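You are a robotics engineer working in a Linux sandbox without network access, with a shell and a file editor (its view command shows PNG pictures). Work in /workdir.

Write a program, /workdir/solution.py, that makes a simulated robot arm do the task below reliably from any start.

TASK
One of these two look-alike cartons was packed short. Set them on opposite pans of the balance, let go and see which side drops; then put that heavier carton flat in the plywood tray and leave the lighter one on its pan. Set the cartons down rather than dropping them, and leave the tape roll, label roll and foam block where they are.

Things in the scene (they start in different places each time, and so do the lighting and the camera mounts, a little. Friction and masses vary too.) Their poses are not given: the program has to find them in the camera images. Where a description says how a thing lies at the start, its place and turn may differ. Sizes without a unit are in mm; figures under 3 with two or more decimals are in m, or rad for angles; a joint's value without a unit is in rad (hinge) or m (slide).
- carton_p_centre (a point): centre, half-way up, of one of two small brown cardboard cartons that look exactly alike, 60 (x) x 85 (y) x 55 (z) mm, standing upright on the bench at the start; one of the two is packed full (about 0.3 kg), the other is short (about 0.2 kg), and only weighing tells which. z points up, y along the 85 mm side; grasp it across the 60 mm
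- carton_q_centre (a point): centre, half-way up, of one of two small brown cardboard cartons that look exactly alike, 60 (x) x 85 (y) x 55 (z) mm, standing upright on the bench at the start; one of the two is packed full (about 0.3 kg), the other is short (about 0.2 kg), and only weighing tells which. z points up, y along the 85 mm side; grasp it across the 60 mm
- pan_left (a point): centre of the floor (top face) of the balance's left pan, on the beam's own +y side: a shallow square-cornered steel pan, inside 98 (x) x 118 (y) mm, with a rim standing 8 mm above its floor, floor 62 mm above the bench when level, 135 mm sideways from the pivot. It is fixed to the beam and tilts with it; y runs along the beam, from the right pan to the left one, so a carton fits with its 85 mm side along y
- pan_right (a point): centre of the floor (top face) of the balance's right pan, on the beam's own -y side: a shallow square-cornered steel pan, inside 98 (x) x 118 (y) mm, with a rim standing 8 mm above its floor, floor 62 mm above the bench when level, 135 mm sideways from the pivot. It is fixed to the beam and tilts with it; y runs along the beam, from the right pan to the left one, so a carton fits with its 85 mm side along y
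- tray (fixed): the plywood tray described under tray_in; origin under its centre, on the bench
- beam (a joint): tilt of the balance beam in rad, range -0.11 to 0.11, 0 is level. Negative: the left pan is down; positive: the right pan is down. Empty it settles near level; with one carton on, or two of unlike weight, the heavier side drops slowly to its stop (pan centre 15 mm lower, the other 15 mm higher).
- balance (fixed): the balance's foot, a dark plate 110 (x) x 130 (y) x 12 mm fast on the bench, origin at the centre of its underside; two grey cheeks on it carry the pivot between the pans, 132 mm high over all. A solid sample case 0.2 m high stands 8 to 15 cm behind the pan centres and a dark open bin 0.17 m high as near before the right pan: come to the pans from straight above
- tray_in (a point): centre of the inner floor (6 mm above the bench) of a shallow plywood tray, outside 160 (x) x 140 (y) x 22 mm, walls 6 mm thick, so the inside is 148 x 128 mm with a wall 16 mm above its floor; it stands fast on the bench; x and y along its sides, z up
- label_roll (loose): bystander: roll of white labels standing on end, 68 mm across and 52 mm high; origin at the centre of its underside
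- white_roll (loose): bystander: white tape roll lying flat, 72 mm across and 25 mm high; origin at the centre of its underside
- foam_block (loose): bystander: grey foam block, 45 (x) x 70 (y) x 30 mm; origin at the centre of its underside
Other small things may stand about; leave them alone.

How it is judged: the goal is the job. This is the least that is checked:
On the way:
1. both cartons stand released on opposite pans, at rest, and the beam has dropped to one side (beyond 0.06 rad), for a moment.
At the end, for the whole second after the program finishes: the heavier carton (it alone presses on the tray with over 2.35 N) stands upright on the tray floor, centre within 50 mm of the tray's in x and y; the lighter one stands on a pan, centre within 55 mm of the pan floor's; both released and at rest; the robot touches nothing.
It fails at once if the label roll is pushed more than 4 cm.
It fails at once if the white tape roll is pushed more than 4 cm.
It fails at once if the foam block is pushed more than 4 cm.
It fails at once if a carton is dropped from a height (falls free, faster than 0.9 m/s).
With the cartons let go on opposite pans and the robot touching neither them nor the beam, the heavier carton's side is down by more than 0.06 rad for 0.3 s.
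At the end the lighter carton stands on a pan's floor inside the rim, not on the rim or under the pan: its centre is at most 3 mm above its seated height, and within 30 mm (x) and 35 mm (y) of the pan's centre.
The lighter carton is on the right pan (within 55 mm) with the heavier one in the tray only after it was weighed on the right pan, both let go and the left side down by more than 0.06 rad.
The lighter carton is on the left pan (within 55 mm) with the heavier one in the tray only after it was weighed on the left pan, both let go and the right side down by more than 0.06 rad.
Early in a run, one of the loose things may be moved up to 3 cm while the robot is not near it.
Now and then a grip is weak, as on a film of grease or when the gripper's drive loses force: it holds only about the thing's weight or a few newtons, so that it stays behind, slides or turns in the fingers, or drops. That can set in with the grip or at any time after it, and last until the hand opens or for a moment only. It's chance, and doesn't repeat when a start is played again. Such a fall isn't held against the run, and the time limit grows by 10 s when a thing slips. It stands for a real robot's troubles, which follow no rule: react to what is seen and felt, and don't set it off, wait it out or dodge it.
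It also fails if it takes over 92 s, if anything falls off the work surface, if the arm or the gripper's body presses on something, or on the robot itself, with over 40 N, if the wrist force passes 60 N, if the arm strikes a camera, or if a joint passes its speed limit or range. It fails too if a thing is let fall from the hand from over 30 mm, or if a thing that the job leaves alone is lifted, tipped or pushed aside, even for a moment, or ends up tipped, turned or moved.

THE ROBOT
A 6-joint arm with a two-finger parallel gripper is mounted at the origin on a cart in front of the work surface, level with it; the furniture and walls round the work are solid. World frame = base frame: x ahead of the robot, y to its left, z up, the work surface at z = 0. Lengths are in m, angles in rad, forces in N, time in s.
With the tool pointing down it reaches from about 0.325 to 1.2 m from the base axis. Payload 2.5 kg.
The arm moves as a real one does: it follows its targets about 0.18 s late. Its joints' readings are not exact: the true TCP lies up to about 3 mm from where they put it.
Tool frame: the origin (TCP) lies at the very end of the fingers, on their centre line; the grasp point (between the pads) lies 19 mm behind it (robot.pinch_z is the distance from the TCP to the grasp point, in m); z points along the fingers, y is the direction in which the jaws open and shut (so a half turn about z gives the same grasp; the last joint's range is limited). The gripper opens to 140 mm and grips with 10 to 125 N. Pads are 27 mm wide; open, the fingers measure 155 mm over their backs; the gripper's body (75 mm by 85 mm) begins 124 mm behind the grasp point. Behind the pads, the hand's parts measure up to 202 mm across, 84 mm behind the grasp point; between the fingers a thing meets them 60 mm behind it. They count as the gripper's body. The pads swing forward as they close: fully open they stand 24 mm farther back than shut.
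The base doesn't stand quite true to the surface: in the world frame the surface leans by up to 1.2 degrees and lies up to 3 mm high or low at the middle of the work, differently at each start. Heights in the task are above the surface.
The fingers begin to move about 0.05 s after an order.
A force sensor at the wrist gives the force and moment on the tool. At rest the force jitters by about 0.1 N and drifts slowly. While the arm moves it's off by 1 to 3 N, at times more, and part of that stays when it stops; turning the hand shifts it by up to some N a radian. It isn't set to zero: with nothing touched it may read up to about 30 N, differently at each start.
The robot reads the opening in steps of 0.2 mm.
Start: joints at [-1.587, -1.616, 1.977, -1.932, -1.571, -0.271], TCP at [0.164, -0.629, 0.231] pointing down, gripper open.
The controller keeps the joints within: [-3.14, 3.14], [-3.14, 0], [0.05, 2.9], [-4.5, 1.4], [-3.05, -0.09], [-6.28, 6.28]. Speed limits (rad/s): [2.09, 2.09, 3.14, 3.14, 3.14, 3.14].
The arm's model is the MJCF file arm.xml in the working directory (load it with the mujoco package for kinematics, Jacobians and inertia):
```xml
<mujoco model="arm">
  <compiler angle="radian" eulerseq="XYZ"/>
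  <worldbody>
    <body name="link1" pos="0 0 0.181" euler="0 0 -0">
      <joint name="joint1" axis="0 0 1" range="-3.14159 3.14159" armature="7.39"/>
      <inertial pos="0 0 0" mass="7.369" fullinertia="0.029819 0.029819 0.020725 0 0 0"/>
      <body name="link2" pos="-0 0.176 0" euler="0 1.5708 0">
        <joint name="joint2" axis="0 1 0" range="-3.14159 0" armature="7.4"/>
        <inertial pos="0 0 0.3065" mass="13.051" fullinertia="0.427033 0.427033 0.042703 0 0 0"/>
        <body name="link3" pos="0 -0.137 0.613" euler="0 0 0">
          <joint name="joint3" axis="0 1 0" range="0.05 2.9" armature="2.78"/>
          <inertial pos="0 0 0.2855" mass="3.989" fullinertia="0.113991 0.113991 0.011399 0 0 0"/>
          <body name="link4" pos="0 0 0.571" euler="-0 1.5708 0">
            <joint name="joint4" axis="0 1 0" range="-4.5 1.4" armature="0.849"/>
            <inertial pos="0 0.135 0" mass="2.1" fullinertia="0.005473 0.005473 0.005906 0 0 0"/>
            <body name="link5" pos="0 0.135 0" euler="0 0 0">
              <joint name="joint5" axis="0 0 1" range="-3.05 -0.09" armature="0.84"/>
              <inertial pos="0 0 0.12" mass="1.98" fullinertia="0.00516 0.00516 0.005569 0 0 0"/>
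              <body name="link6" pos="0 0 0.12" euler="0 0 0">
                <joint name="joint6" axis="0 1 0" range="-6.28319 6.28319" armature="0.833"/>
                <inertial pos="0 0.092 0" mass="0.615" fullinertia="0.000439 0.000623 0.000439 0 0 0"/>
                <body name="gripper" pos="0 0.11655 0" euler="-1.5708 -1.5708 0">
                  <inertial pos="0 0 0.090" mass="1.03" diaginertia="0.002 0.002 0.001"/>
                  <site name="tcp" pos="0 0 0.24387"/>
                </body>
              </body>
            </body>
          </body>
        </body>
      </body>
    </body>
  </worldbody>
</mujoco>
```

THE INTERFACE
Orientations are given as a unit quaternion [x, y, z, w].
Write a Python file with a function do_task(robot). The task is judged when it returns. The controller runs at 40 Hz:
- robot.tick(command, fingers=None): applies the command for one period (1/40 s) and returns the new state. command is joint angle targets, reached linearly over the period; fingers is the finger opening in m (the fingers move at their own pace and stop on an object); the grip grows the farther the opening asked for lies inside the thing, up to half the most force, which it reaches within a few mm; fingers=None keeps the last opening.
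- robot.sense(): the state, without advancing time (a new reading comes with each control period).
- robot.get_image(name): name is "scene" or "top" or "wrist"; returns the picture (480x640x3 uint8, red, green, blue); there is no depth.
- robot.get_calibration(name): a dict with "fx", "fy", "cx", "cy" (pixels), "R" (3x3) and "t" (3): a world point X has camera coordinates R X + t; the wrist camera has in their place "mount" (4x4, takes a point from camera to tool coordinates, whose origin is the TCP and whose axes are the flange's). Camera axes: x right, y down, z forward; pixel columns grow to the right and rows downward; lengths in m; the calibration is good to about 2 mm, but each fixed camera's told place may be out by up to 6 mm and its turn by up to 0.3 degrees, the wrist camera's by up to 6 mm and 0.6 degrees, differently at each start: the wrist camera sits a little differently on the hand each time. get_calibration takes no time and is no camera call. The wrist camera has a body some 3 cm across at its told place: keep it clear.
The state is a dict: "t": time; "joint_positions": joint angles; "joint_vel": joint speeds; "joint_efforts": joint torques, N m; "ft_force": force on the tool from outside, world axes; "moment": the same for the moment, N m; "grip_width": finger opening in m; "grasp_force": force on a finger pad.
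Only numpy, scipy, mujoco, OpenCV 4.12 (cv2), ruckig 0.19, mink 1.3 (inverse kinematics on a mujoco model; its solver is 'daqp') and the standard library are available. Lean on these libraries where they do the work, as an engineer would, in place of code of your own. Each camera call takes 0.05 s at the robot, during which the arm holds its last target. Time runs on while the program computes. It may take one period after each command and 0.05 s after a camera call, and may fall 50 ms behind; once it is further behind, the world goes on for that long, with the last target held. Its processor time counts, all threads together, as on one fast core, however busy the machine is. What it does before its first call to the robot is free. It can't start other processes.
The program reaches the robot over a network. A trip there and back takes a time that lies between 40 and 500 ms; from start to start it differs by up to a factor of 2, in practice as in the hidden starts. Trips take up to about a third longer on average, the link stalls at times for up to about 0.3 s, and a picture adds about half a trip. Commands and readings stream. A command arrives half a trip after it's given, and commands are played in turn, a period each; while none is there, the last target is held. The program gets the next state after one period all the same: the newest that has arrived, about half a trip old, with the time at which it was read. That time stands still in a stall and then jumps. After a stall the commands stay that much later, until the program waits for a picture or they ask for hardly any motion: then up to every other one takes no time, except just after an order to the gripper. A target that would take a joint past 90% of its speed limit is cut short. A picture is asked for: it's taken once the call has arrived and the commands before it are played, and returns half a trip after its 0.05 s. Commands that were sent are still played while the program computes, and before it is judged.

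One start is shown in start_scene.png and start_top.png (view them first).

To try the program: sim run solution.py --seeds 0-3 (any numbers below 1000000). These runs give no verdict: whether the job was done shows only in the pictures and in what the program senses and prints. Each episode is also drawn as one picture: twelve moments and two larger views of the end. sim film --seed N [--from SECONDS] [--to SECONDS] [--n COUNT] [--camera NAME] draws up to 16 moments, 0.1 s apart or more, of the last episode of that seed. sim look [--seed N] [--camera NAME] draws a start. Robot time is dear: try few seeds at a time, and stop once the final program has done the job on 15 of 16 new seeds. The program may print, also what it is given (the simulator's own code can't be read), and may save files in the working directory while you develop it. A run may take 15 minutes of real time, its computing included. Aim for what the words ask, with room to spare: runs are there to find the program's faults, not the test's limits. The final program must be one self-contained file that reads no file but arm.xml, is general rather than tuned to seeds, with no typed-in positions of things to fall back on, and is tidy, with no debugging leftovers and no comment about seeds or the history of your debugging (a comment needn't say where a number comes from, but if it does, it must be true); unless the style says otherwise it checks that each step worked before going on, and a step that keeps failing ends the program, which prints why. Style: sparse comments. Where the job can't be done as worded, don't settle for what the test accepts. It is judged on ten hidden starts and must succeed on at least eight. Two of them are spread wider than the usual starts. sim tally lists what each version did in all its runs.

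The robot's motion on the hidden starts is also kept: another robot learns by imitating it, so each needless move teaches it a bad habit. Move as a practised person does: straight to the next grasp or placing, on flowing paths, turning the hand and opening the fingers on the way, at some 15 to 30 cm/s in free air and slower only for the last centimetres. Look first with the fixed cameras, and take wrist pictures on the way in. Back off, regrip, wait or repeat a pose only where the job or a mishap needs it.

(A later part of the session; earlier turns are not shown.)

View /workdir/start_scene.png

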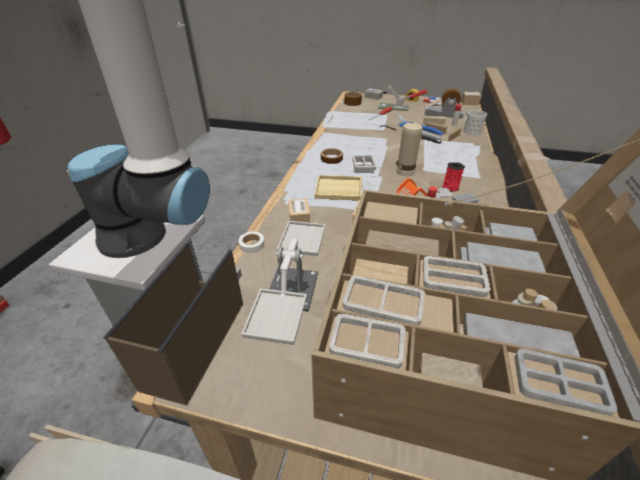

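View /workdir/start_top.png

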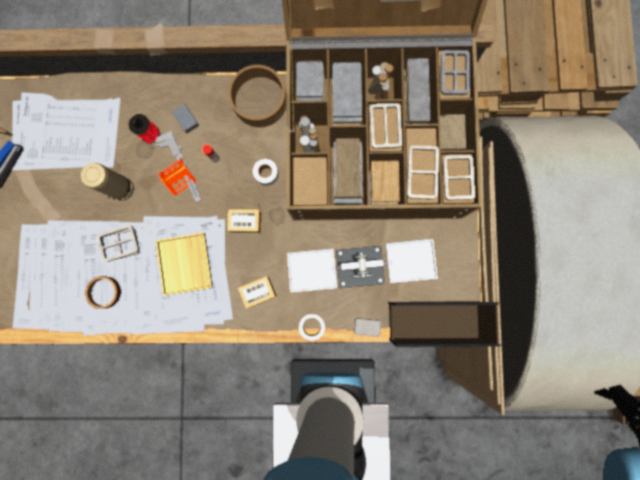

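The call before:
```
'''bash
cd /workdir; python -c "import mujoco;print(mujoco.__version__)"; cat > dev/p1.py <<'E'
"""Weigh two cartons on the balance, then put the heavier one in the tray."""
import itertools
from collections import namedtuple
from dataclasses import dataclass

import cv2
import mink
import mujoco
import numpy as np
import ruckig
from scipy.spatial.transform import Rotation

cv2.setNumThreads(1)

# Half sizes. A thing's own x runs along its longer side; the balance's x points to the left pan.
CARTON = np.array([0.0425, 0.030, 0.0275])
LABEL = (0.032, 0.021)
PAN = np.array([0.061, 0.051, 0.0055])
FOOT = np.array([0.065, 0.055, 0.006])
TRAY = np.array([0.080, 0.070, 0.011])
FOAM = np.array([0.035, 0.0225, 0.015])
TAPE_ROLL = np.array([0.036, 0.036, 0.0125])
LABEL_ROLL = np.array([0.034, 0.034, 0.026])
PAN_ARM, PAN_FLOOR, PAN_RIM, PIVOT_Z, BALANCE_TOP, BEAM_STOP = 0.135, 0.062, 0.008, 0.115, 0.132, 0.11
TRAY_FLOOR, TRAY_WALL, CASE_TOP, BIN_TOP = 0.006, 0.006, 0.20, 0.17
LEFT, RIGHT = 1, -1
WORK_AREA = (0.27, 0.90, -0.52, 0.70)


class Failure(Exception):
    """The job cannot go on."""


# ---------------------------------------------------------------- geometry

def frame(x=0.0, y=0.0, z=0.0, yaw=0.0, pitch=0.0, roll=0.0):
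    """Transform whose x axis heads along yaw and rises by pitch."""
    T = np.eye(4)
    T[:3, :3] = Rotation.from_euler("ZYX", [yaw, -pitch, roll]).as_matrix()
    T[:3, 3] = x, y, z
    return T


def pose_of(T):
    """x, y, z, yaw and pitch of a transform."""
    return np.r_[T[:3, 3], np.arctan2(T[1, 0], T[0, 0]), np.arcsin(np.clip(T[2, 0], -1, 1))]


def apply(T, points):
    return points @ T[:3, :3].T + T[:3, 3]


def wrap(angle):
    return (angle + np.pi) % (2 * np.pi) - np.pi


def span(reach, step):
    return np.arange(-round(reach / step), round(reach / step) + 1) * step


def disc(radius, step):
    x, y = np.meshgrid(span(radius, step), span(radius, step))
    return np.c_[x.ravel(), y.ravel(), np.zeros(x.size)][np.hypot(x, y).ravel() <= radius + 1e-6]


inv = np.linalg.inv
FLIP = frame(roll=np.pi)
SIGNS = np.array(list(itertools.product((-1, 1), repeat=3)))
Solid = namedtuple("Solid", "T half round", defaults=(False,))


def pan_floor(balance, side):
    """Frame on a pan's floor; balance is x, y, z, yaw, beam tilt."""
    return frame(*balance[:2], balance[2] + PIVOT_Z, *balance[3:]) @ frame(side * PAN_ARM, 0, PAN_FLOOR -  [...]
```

View /workdir/pics/m1.png

```text
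3.10.0
0 bal 0.86 0.65 [ 0.555 -0.162  1.644] tray 0.88 0.46 0.65 cart [0.86 0.84 0.67] rolls [0.85 0.7  0.82 0.63 0.86 0.8 ] [ 0.41 -0.04] [0.28 0.13 0.45 0.24]
1 bal 0.87 0.67 [ 0.536 -0.103  1.459] tray 0.87 0.53 0.67 cart [0.88 0.76 0.65] rolls [0.81 0.69 0.79 0.64 0.86 0.78] [ 0.4  -0.09] [0.26 0.13 0.46 0.27]
2 bal 0.82 0.64 [ 0.525 -0.115  1.596] tray 0.84 0.51 0.68 cart [0.81 0.64 0.57] rolls [0.85 0.67 0.82 0.62 0.84 0.77] [ 0.39 -0.09] [0.36 0.15 0.47 0.25]
3 bal 0.83 0.54 [ 0.534 -0.19   1.57 ] tray 0.90 0.50 0.66 cart [0.87 0.83 0.65] rolls [0.85 0.69 0.82 0.64 0.83 0.8 ] [ 0.37 -0.08] 
4 bal 0.83 0.60 [ 0.531 -0.112  1.578] tray 0.77 0.52 0.74 cart [0.79 0.7  0.63] rolls [0.78 0.67 0.81 0.58 0.8  0.76] [ 0.37 -0.08] 
5 bal 0.81 0.57 [ 0.557 -0.1    1.653] tray 0.85 0.44 0.67 cart [0.83 0.81 0.53] rolls [0.82 0.72 0.84 0.63 0.8  0.78] [0.52 0.18] 
6 bal 0.83 0.63 [ 0.532 -0.115  1.693] tray 0.87 0.52 0.68 cart [0.84 0.82 0.68] rolls [0.8  0.7  0.85 0.59 0.84 0.79] [ 0.36 -0.08] 
7 bal 0.86 0.60 [ 0.572 -0.044  1.582] tray 0.89 0.50 0.72 cart [0.88 0.84 0.62] rolls [0.81 0.7  0.84 0.6  0.86 0.81] [ 0.38 -0.05] 
8 bal 0.79 0.57 [ 0.515 -0.106  1.64 ] tray 0.85 0.51 0.71 cart [0.79 0.74 0.55] rolls [0.75 0.66 0.78 0.56 0.78 0.74] [0.56 0.14] 
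9 bal 0.81 0.59 [ 0.556 -0.217  1.448] tray 0.81 0.47 0.70 cart [0.85 0.77 0.62] rolls [0.82 0.67 0.81 0.63 0.82 0.81] [ 0.37 -0.09] 
10 bal 0.81 0.57 [ 0.549 -0.211  1.388] tray 0.87 0.50 0.74 cart [0.8  0.8  0.64] rolls [0.82 0.71 0.81 0.63 0.84 0.77] [ 0.37 -0.09] 
11 bal 0.84 0.60 [ 0.548 -0.095  1.466] tray 0.91 0.51 0.63 cart [0.87 0.85 0.67] rolls [0.8  0.67 0.78 0.62 0.88 0.76] [ 0.4  -0.05] 
12 bal 0.82 0.61 [ 0.546 -0.118  1.805] tray 0.87 0.51 0.74 cart [0.85 0.79 0.71] rolls [0.84 0.71 0.83 0.63 0.91 0.82] [ 0.41 -0.06] 
13 bal 0.84 0.62 [ 0.551 -0.091  1.512] tray 0.88 0.49 0.66 cart [0.86 0.84 0.57] rolls [0.87 0.71 0.83 0.66 0.78 0.77] [0.68 0.2 ] 
14 bal 0.84 0.58 [ 0.529 -0.092  1.779] tray 0.87 0.50 0.73 cart [0.86 0.68 0.59] rolls [0.7  0.55 0.8  0.57 0.81 0.76] [0.55 0.16] 
15 bal 0.81 0.59 [0.531 0.056 1.745] tray 0.83 0.46 0.69 cart [0.8  0.75 0.64] rolls [0.8  0.71 0.83 0.57 0.82 0.79] [ 0.39 -0.08] 
16 bal 0.82 0.60 [ 0.564 -0.126  1.623] tray 0.86 0.50 0.69 cart [0.83 0.8  0.63] rolls [0.84 0.68 0.79 0.63 0.85 0.81] [0.38 0.22] 
17 bal 0.78 0.55 [ 0.554 -0.207  1.683] tray 0.89 0.46 0.70 cart [0.83 0.72 0.55] rolls [0.81 0.7  0.83 0.61 0.75 0.74] [0.41 0.13] 
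18 bal 0.85 0.66 [ 0.563 -0.14   1.51 ] tray 0.88 0.50 0.72 cart [0.86 0.85 0.52] rolls [0.68 0.61 0.82 0.57 0.79 0.77] [0.41 0.18] 
19 bal 0.81 0.59 [ 0.54  -0.173  1.455] tray 0.88 0.48 0.72 cart [0.84 0.81 0.63] rolls [0.82 0.7  0.8  0.64 0.83 0.78] [ 0.37 -0.06] 
20 bal 0.81 0.58 [ 0.518 -0.146  1.749] tray 0.90 0.47 0.74 cart [0.86 0.84 0.47] rolls [0.72 0.43 0.78 0.57 0.77 0.75] [0.61 0.19] 
21 bal 0.84 0.63 [ 0.54  -0.08   1.515] tray 0.83 0.47 0.73 cart [0.84 0.84 0.63] rolls [0.82 0.71 0.82 0.61 0.87 0.8 ] [ 0.4  -0.08] 
22 bal 0.85 0.59 [ 0.521 -0.054  1.709] tray 0.75 0.51 0.70 cart [0.8  0.75 0.65] rolls [0.75 0.7  0.82 0.57 0.83 0.81] [0.41 0.19] 
23 bal 0.83 0.61 [ 0.543 -0.192  1.576] tray 0.90 0.49 0.70 cart [0.8  0.78 0.58] rolls [0.86 0.7  0.79 0.61 0.73 0.72] [ 0.38 -0.1 ] 
24 bal 0.82 0.58 [ 0.55  -0.156  1.534] tray 0.80 0.42 0.69 cart [0.81 0.8  0.63] rolls [0.81 0.66 0.79 0.59 0.84 0.77] [ 0.37 -0.1 ] 
25 bal 0.80 0.64 [ 0.561 -0.137  1.519] tray 0.88 0.45 0.71 cart [0.83 0.78 0.52] rolls [0.82 0.7  0.8  0.62 0.78 0.74] [0.54 0.14] 
26 bal 0.85 0.61 [ 0.559 -0.118  1.569] tray 0.90 0.50 0.73 cart [0.87 0.85 0.5 ] rolls [0.85 0.68 0.83 0.63 0.81 0.78] [0.64 0.23] 
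27 bal 0.84 0.61 [ 0.512 -0.078  1.749] tray 0.92 0.55 0.68 cart [0.81 0.6  0.56] rolls [0.78 0.68 0.82 0.6  0.76 0.73] [0.58 0.13] 
28 bal 0.84 0.54 [ 0.569 -0.057  1.518] tray 0.85 0.50 0.69 cart [0.86 0.84 0.66] rolls [0.81 0.66 0.78 0.62 0.85 0.8 ] [ 0.37 -0.1 ] 
29 bal 0.84 0.59 [ 0.55  -0.098  1.505] tray 0.85 0.56 0.70 cart [0.85 0.83 0.62] rolls [0.87 0.68 0.81 0.64 0.83 0.78] [ 0.39 -0.06] 
30 bal 0.83 0.58 [0.502 0.008 1.803] tray 0.90 0.49 0.79 cart [0.82 0.62 0.52] rolls [0.83 0.69 0.8  0.6  0.84 0.77] [ 0.38 -0.08] 
31 bal 0.81 0.57 [ 0.527 -0.052  1.834] tray 0.89 0.43 0.68 cart [0.83 0.76 0.6 ] rolls [0.83 0.66 0.77 0.65 0.81 0.81] [0.59 0.12] 
32 bal 0.81 0.62 [ 0.555 -0.148  1.446] tray 0.84 0.48 0.71 cart [0.84 0.75 0.66] rolls [0.81 0.71 0.86 0.57 0.85 0.8 ] [ 0.39 -0.08] 
33 bal 0.88 0.60 [ 0.531 -0.067  1.635] tray 0.76 0.53 0.67 cart [0.85 0.84 0.67] rolls [0.83 0.71 0.84 0.64 0.82 0.81] [ 0.36 -0.1 ] 
34 bal 0.79 0.59 [ 0.575 -0.014  1.558] tray 0.83 0.44 0.73 cart [0.85 0.77 0.49] rolls [0.8  0.69 0.85 0.59 0.77 0.73] [0.43 0.21] 
35 bal 0.82 0.62 [ 0.543 -0.108  1.774] tray 0.90 0.44 0.66 cart [0.82 0.67 0.51] rolls [0.78 0.68 0.81 0.61 0.76 0.69] [0.53 0.19] 
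36 bal 0.82 0.63 [ 0.541 -0.145  1.658] tray 0.90 0.48 0.72 cart [0.83 0.82 0.52] rolls [0.81 0.7  0.85 0.62 0.79 0.79] [0.53 0.14] 
37 bal 0.86 0.61 [ 0.53  -0.111  1.753] tray 0.87 0.55 0.69 cart [0.87 0.85 0.62] rolls [0.84 0.71 0.85 0.6  0.8  0.78] [0.51 0.19] 
38 bal 0.84 0.62 [ 0.53  -0.026  1.538] tray 0.83 0.45 0.67 cart [0.75 0.67 0.44] rolls [0.82 0.7  0.81 0.58 0.87 0.69] [ 0.4  -0.06] 
39 bal 0.81 0.53 [ 0.551 -0.197  1.402] tray 0.88 0.47 0.71 cart [0.86 0.79 0.5 ] rolls [0.84 0.67 0.79 0.59 0.84 0.8 ] [0.39 0.22] 
40 bal 0.85 0.63 [ 0.527 -0.14   1.711] tray 0.88 0.52 0.71 cart [0.86 0.77 0.65] rolls [0.82 0.71 0.83 0.62 0.84 0.81] [ 0.37 -0.1 ] 
41 bal 0.81 0.55 [0.562 0.025 1.621] tray 0.90 0.44 0.67 cart [0.65 0.65 0.44] rolls [0.82 0.69 0.82 0.64 0.84 0.67] [ 0.38 -0.08] 
42 bal 0.80 0.59 [ 0.526 -0.168  1.522] tray 0.88 0.49 0.66 cart [0.85 0.84 0.62] rolls [0.85 0.7  0.8  0.63 0.83 0.8 ] [ 0.37 -0.11] 
43 bal 0.79 0.59 [ 0.558 -0.236  1.671] tray 0.88 0.45 0.76 cart [0.8  0.76 0.56] rolls [0.89 0.7  0.82 0.65 0.77 0.77] [0.58 0.26] 
44 bal 0.80 0.51 [ 0.544 -0.207  1.517] tray 0.86 0.48 0.69 cart [0.81 0.8  0.62] rolls [0.83 0.69 0.81 0.68 0.82 0.76] [ 0.4  -0.09] 
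45 bal 0.85 0.70 [ 0.526 -0.095  1.532] tray 0.90 0.53 0.67 cart [0.84 0.84 0.64] rolls [0.82 0.69 0.78 0.65 0.82 0.76] [ 0.38 -0.1 ] 
46 bal 0.83 0.60 [ 0.521 -0.126  1.799] tray 0.88 0.49 0.69 cart [0.83 0.8  0.61] rolls [0.71 0.65 0.85 0.56 0.78 0.78] [0.62 0.16] 
47 bal 0.87 0.59 [ 0.521 -0.071  1.856] tray 0.86 0.48 0.72 cart [0.87 0.82 0.67] rolls [0.81 0.69 0.81 0.63 0.88 0.8 ] [ 0.38 -0.09] 
48 bal 0.82 0.63 [ 0.575 -0.068  1.565] tray 0.86 0.51 0.73 cart [0.82 0.82 0.65] rolls [0.81 0.69 0.8  0.63 0.87 0.81] [ 0.4  -0.07] 
49 bal 0.84 0.65 [ 0.555 -0.125  1.641] tray 0.88 0.50 0.70 cart [0.87 0.84 0.67] rolls [0.7  0.57 0.83 0.56 0.88 0.79] [ 0.41 -0.09] 
50 bal 0.85 0.58 [ 0.529 -0.089  1.688] tray 0.88 0.48 0.68 cart [0.88 0.85 0.66] rolls [0.82 0.68 0.82 0.65 0.87 0.8 ] [ 0.4  -0.07] 
51 bal 0.84 0.62 [ 0.557 -0.119  1.577] tray 0.77 0.51 0.70 cart [0.85 0.82 0.5 ] rolls [0.77 0.69 0.81 0.59 0.81 0.78] [0.51 0.15] 
52 bal 0.82 0.62 [ 0.532 -0.1    1.674] tray 0.88 0.51 0.66 cart [0.86 0.86 0.64] rolls [0.79 0.72 0.8  0.63 0.84 0.78] [ 0.37 -0.1 ] 
53 bal 0.83 0.59 [ 0.54  -0.172  1.52 ] tray 0.90 0.50 0.70 cart [0.87 0.86 0.62] rolls [0.78 0.7  0.8  0.61 0.84 0.77] [ 0.38 -0.06] 
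54 bal 0.81 0.59 [ 0.518 -0.148  1.575] tray 0.86 0.52 0.73 cart [0.77 0.71 0.63] rolls [0.78 0.72 0.83 0.58 0.83 0.72] [ 0.38 -0.08] 
55 bal 0.80 0.63 [ 0.539 -0.097  1.628] tray 0.90 0.50 0.71 cart [0.83 0.73 0.62] rolls [0.84 0.66 0.79 0.63 0.84 0.76] [ 0.39 -0.07] 
56 bal 0.87 0.61 [ 0.562 -0.054  1.633] tray 0.90 0.53 0.65 cart [0.81 0.7  0.66] rolls [0.83 0.67 0.78 0.63 0.86 0.77] [ 0.41 -0.08] 
57 bal 0.84 0.59 [ 0.569 -0.162  1.528] tray 0.86 0.45 0.69 cart [0.86 0.86 0.51] rolls [0.83 0.7  0.81 0.62 0.8  0.78] [0.57 0.14] 
58 bal 0.84 0.60 [0.542 0.048 1.576] tray 0.89 0.49 0.74 cart [0.84 0.65 0.61] rolls [0.83 0.72 0.84 0.61 0.81 0.74] [ 0.37 -0.09] 
59 bal 0.83 0.57 [ 0.542 -0.096  1.687] tray 0.79 0.49 0.67 cart [0.86 0.81 0.61] rolls [0.86 0.69 0.83 0.65 0.81 0.8 ] [0.47 0.23] 
60 bal 0.82 0.69 [ 0.538 -0.184  1.575] tray 0.89 0.47 0.66 cart [0.84 0.78 0.59] rolls [0.79 0.72 0.83 0.58 0.81 0.76] [ 0.38 -0.05] 
61 bal 0.83 0.59 [ 0.523 -0.137  1.737] tray 0.81 0.50 0.73 cart [0.77 0.76 0.64] rolls [0.84 0.69 0.82 0.61 0.87 0.75] [ 0.4  -0.06] 
62 bal 0.83 0.54 [ 0.579 -0.075  1.56 ] tray 0.79 0.54 0.68 cart [0.87 0.75 0.55] rolls [0.8  0.7  0.84 0.58 0.81 0.76] [0.46 0.11] 
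63 bal 0.81 0.61 [ 0.55  -0.167  1.524] tray 0.87 0.42 0.70 cart [0.85 0.85 0.61] rolls [0.8  0.66 0.78 0.6  0.82 0.78] [ 0.38 -0.09] 
64 bal 0.84 0.59 [ 0.514 -0.026  1.575] tray 0.69 0.51 0.72 cart [0.81 0.65 0.44] rolls [0.79 0.66 0.8  0.58 0.8  0.8 ] [ 0.37 -0.1 ] 
65 bal 0.86 0.61 [ 0.502 -0.059  1.702] tray 0.90 0.48 0.72 cart [0.78 0.63 0.45] rolls [0.8  0.72 0.79 0.63 0.8  0.73] [ 0.37 -0.11] 
66 bal 0.83 0.61 [ 0.542 -0.142  1.621] tray 0.89 0.47 0.68 cart [0.84 0.82 0.44] rolls [0.77 0.68 0.81 0.57 0.8  0.8 ] [0.45 0.12] 
67 bal 0.81 0.63 [ 0.546 -0.157  1.546] tray 0.89 0.46 0.64 cart [0.85 0.82 0.55] rolls [0.8  0.7  0.84 0.62 0.77 0.76] [ 0.4 -0.1] 
68 bal 0.84 0.59 [ 0.523 -0.028  1.819] tray 0.87 0.48 0.65 cart [0.86 0.79 0.59] rolls [0.82 0.69 0.78 0.61 0.8  0.78] [ 0.4 -0.1] 
69 bal 0.86 0.64 [ 0.521 -0.012  1.745] tray 0.89 0.52 0.69 cart [0.83 0.71 0.63] rolls [0.72 0.5  0.83 0.56 0.8  0.76] [ 0.37 -0.1 ] 
70 bal 0.83 0.69 [ 0.537 -0.106  1.511] tray 0.86 0.49 0.65 cart [0.85 0.83 0.55] rolls [0.85 0.7  0.83 0.64 0.76 0.75] [0.41 0.2 ] 
71 bal 0.82 0.65 [ 0.509 -0.037  1.985] tray 0.87 0.42 0.73 cart [0.82 0.75 0.61] rolls [0.8  0.69 0.82 0.61 0.84 0.76] [ 0.37 -0.08] 
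72 bal 0.84 0.68 [ 0.518 -0.08   1.748] tray 0.88 0.51 0.67 cart [0.85 0.63 0.52] rolls [0.82 0.7  0.83 0.63 0.83 0.74] [ 0.37 -0.08] 
73 bal 0.84 0.58 [ 0.55  -0.124  1.628] tray 0.88 0.54 0.65 cart [0.84 0.8  0.59] rolls [0.85 0.66 0.79 0.67 0.8  0.78] [0.55 0.17] 
74 bal 0.84 0.61 [ 0.566 -0.099  1.631] tray 0.87 0.49 0.72 cart [0.87 0.71 0.63] rolls [0.84 0.72 0.79 0.62 0.82 0.77] [ 0.37 -0.08] 
75 bal 0.81 0.58 [ 0.542 -0.159  1.732] tray 0.84 0.49 0.71 cart [0.8  0.79 0.61] rolls [0.78 0.66 0.79 0.59 0.83 0.78] [ 0.39 -0.06] 
76 bal 0.83 0.73 [ 0.538 -0.097  1.582] tray 0.92 0.54 0.64 cart [0.86 0.78 0.57] rolls [0.83 0.69 0.78 0.66 0.77 0.74] [0.49 0.22] 
77 bal 0.86 0.60 [ 0.556 -0.09   1.682] tray 0.87 0.45 0.69 cart [0.84 0.82 0.62] rolls [0.82 0.71 0.79 0.62 0.81 0.79] [ 0.36 -0.09] 
78 bal 0.86 0.60 [ 0.507 -0.064  1.752] tray 0.70 0.55 0.77 cart [0.81 0.78 0.72] rolls [0.84 0.65 0.76 0.62 0.88 0.81] [ 0.38 -0.09] 
79 bal 0.82 0.66 [ 0.519 -0.172  1.624] tray 0.90 0.50 0.70 cart [0.84 0.83 0.61] rolls [0.69 0.59 0.79 0.53 0.83 0.75] [ 0.41 -0.05] 
80 bal 0.80 0.58 [ 0.551 -0.246  1.519] tray 0.88 0.50 0.70 cart [0.85 0.82 0.62] rolls [0.78 0.66 0.77 0.58 0.79 0.79] [ 0.37 -0.09] 
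81 bal 0.83 0.63 [ 0.541 -0.191  1.566] tray 0.89 0.45 0.65 cart [0.87 0.86 0.64] rolls [0.9  0.68 0.82 0.67 0.83 0.77] [ 0.38 -0.1 ] 
82 bal 0.83 0.59 [ 0.562 -0.109  1.636] tray 0.68 0.51 0.71 cart [0.82 0.71 0.66] rolls [0.84 0.69 0.8  0.65 0.86 0.79] [ 0.37 -0.09] 
83 bal 0.83 0.60 [ 0.537 -0.019  1.814] tray 0.80 0.48 0.70 cart [0.83 0.81 0.62] rolls [0.8  0.69 0.82 0.57 0.82 0.78] [0.39 0.19] 
84 bal 0.82 0.61 [ 0.52  -0.16   1.606] tray 0.91 0.54 0.70 cart [0.87 0.85 0.59] rolls [0.81 0.72 0.82 0.6  0.79 0.78] [0.61 0.24] 
85 bal 0.84 0.64 [ 0.522 -0.19   1.577] tray 0.90 0.49 0.67 cart [0.85 0.83 0.64] rolls [0.84 0.71 0.84 0.63 0.84 0.76] [ 0.39 -0.09] 
86 bal 0.82 0.65 [ 0.527 -0.169  1.61 ] tray 0.90 0.47 0.72 cart [0.83 0.64 0.62] rolls [0.88 0.71 0.79 0.63 0.82 0.76] [ 0.39 -0.06] 
87 bal 0.82 0.62 [ 0.538 -0.121  1.599] tray 0.88 0.58 0.67 cart [0.87 0.84 0.64] rolls [0.82 0.68 0.8  0.66 0.82 0.79] [ 0.41 -0.09] 
88 bal 0.82 0.66 [ 0.551 -0.183  1.738] tray 0.90 0.51 0.72 cart [0.87 0.85 0.63] rolls [0.78 0.68 0.79 0.63 0.85 0.77] [ 0.39 -0.1 ] 
89 bal 0.86 0.60 [ 0.523 -0.004  1.688] tray 0.89 0.52 0.67 cart [0.66 0.63 0.52] rolls [0.79 0.72 0.84 0.58 0.83 0.6 ] [ 0.36 -0.08] 
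90 bal 0.78 0.65 [0.536 0.032 1.654] tray 0.89 0.51 0.67 cart [0.84 0.49 0.46] rolls [0.83 0.73 0.83 0.63 0.75 0.61] [0.64 0.16] 
91 bal 0.83 0.56 [ 0.544 -0.02   1.524] tray 0.86 0.45 0.69 cart [0.76 0.63 0.46] rolls [0.83 0.7  0.81 0.59 0.74 0.74] [ 0.37 -0.09] 
92 bal 0.83 0.59 [ 0.555 -0.14   1.518] tray 0.88 0.47 0.64 cart [0.83 0.81 0.64] rolls [0.82 0.69 0.81 0.64 0.86 0.8 ] [ 0.41 -0.08] 
93 bal 0.83 0.60 [ 0.55  -0.123  1.514] tray 0.87 0.51 0.69 cart [0.82 0.69 0.56] rolls [0.78 0.71 0.83 0.59 0.8  0.72] [0.48 0.15] 
94 bal 0.82 0.71 [ 0.522 -0.096  1.758] tray 0.88 0.54 0.67 cart [0.86 0.84 0.65] rolls [0.7  0.67 0.81 0.57 0.83 0.79] [ 0.37 -0.09] 
95 bal 0.84 0.62 [0.482 0.018 2.036] tray 0.82 0.45 0.71 cart [0.83 0.71 0.69] rolls [0.88 0.68 0.81 0.66 0.89 0.8 ] [ 0.4  -0.09] 
96 bal 0.84 0.61 [0.535 0.007 1.505] tray 0.89 0.50 0.66 cart [0.85 0.81 0.61] rolls [0.85 0.67 0.82 0.64 0.82 0.74] [ 0.37 -0.11] 
97 bal 0.85 0.66 [ 0.523 -0.002  1.621] tray 0.90 0.50 0.62 cart [0.85 0.58 0.58] rolls [0.8  0.68 0.79 0.61 0.75 0.73] [ 0.38 -0.09] 
98 bal 0.81 0.60 [0.56  0.01  1.626] tray 0.75 0.42 0.70 cart [0.84 0.84 0.63] rolls [0.85 0.69 0.82 0.64 0.81 0.8 ] [0.4  0.19] 
99 bal 0.79 0.67 [ 0.52  -0.072  1.92 ] tray 0.87 0.47 0.71 cart [0.8  0.79 0.52] rolls [0.71 0.67 0.79 0.57 0.77 0.76] [0.41 0.22] 
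100 bal 0.77 0.66 [ 0.565 -0.168  1.495] tray 0.87 0.42 0.67 cart [0.84 0.81 0.57] rolls [0.79 0.7  0.81 0.59 0.79 0.79] [ 0.37 -0.09] 
101 bal 0.84 0.57 [ 0.541 -0.108  1.767] tray 0.88 0.47 0.68 cart [0.86 0.75 0.63] rolls [0.78 0.7  0.81 0.59 0.84 0.82] [ 0.37 -0.09] 
102 bal 0.83 0.64 [0.516 0.023 1.927] tray 0.85 0.43 0.65 cart [0.81 0.66 0.63] rolls [0.83 0.72 0.84 0.66 0.87 0.76] [ 0.36 -0.1 ] 
103 bal 0.86 0.61 [ 0.529 -0.141  1.7  ] tray 0.82 0.56 0.71 cart [0.83 0.67 0.62] rolls [0.87 0.67 0.81 0.63 0.79 0.79] [0.55 0.14] 
104 bal 0.83 0.60 [ 0.543 -0.166  1.742] tray 0.89 0.47 0.67 cart [0.86 0.76 0.6 ] rolls [0.83 0.67 0.78 0.65 0.79 0.79] [ 0.37 -0.09] 
105 bal 0.81 0.60 [ 0.565 -0.12   1.654] tray 0.78 0.51 0.72 cart [0.85 0.84 0.66] rolls [0.89 0.68 0.81 0.65 0.85 0.81] [ 0.37 -0.1 ] 
106 bal 0.85 0.63 [ 0.514 -0.118  1.622] tray 0.87 0.57 0.63 cart [0.85 0.79 0.52] rolls [0.87 0.71 0.79 0.65 0.77 0.73] [0.5  0.14] 
107 bal 0.84 0.56 [ 0.536 -0.157  1.634] tray 0.88 0.47 0.66 cart [0.83 0.82 0.65] rolls [0.77 0.7  0.83 0.62 0.87 0.79] [ 0.4  -0.09] 
108 bal 0.83 0.58 [ 0.549 -0.157  1.614] tray 0.90 0.43 0.66 cart [0.84 0.82 0.58] rolls [0.82 0.66 0.77 0.63 0.82 0.75] [0.46 0.02] 
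109 bal 0.85 0.55 [ 0.512 -0.039  1.963] tray 0.87 0.47 0.68 cart [0.82 0.63 0.62] rolls [0.67 0.65 0.8  0.57 0.81 0.79] [ 0.37 -0.08] 
110 bal 0.84 0.63 [ 0.534 -0.093  1.748] tray 0.91 0.48 0.70 cart [0.79 0.78 0.64] rolls [0.83 0.66 0.78 0.6  0.87 0.73] [ 0.41 -0.06] 
111 bal 0.81 0.73 [ 0.549 -0.166  1.434] tray 0.86 0.49 0.65 cart [0.86 0.79 0.55] rolls [0.71 0.61 0.77 0.57 0.76 0.73] [0.42 0.16] 
112 bal 0.85 0.62 [ 0.512 -0.014  1.852] tray 0.88 0.50 0.70 cart [0.86 0.77 0.64] rolls [0.83 0.67 0.77 0.61 0.85 0.77] [ 0.37 -0.09] 
113 bal 0.83 0.60 [ 0.513 -0.086  1.933] tray 0.88 0.44 0.75 cart [0.84 0.79 0.66] rolls [0.83 0.71 0.85 0.61 0.83 0.8 ] [ 0.37 -0.09] 
114 bal 0.82 0.61 [ 0.556 -0.161  1.636] tray 0.87 0.45 0.68 cart [0.81 0.81 0.63] rolls [0.81 0.68 0.81 0.57 0.79 0.79] [ 0.37 -0.08] 
115 bal 0.84 0.59 [ 0.531 -0.143  1.795] tray 0.83 0.49 0.73 cart [0.84 0.84 0.58] rolls [0.8  0.67 0.79 0.59 0.84 0.78] [0.67 0.19] 
116 bal 0.83 0.62 [ 0.539 -0.043  1.803] tray 0.82 0.50 0.73 cart [0.86 0.8  0.65] rolls [0.78 0.7  0.84 0.58 0.85 0.82] [ 0.41 -0.05] 
117 bal 0.84 0.59 [ 0.539 -0.043  1.523] tray 0.91 0.47 0.65 cart [0.79 0.78 0.51] rolls [0.72 0.56 0.82 0.57 0.75 0.74] [0.44 0.17] 
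118 bal 0.84 0.65 [ 0.539 -0.127  1.7  ] tray 0.84 0.54 0.68 cart [0.84 0.83 0.6 ] rolls [0.91 0.67 0.8  0.63 0.77 0.75] [0.53 0.17] 
119 bal 0.83 0.58 [ 0.545 -0.16   1.69 ] tray 0.89 0.46 0.66 cart [0.81 0.81 0.65] rolls [0.82 0.68 0.82 0.62 0.86 0.78] [ 0.37 -0.09]
```

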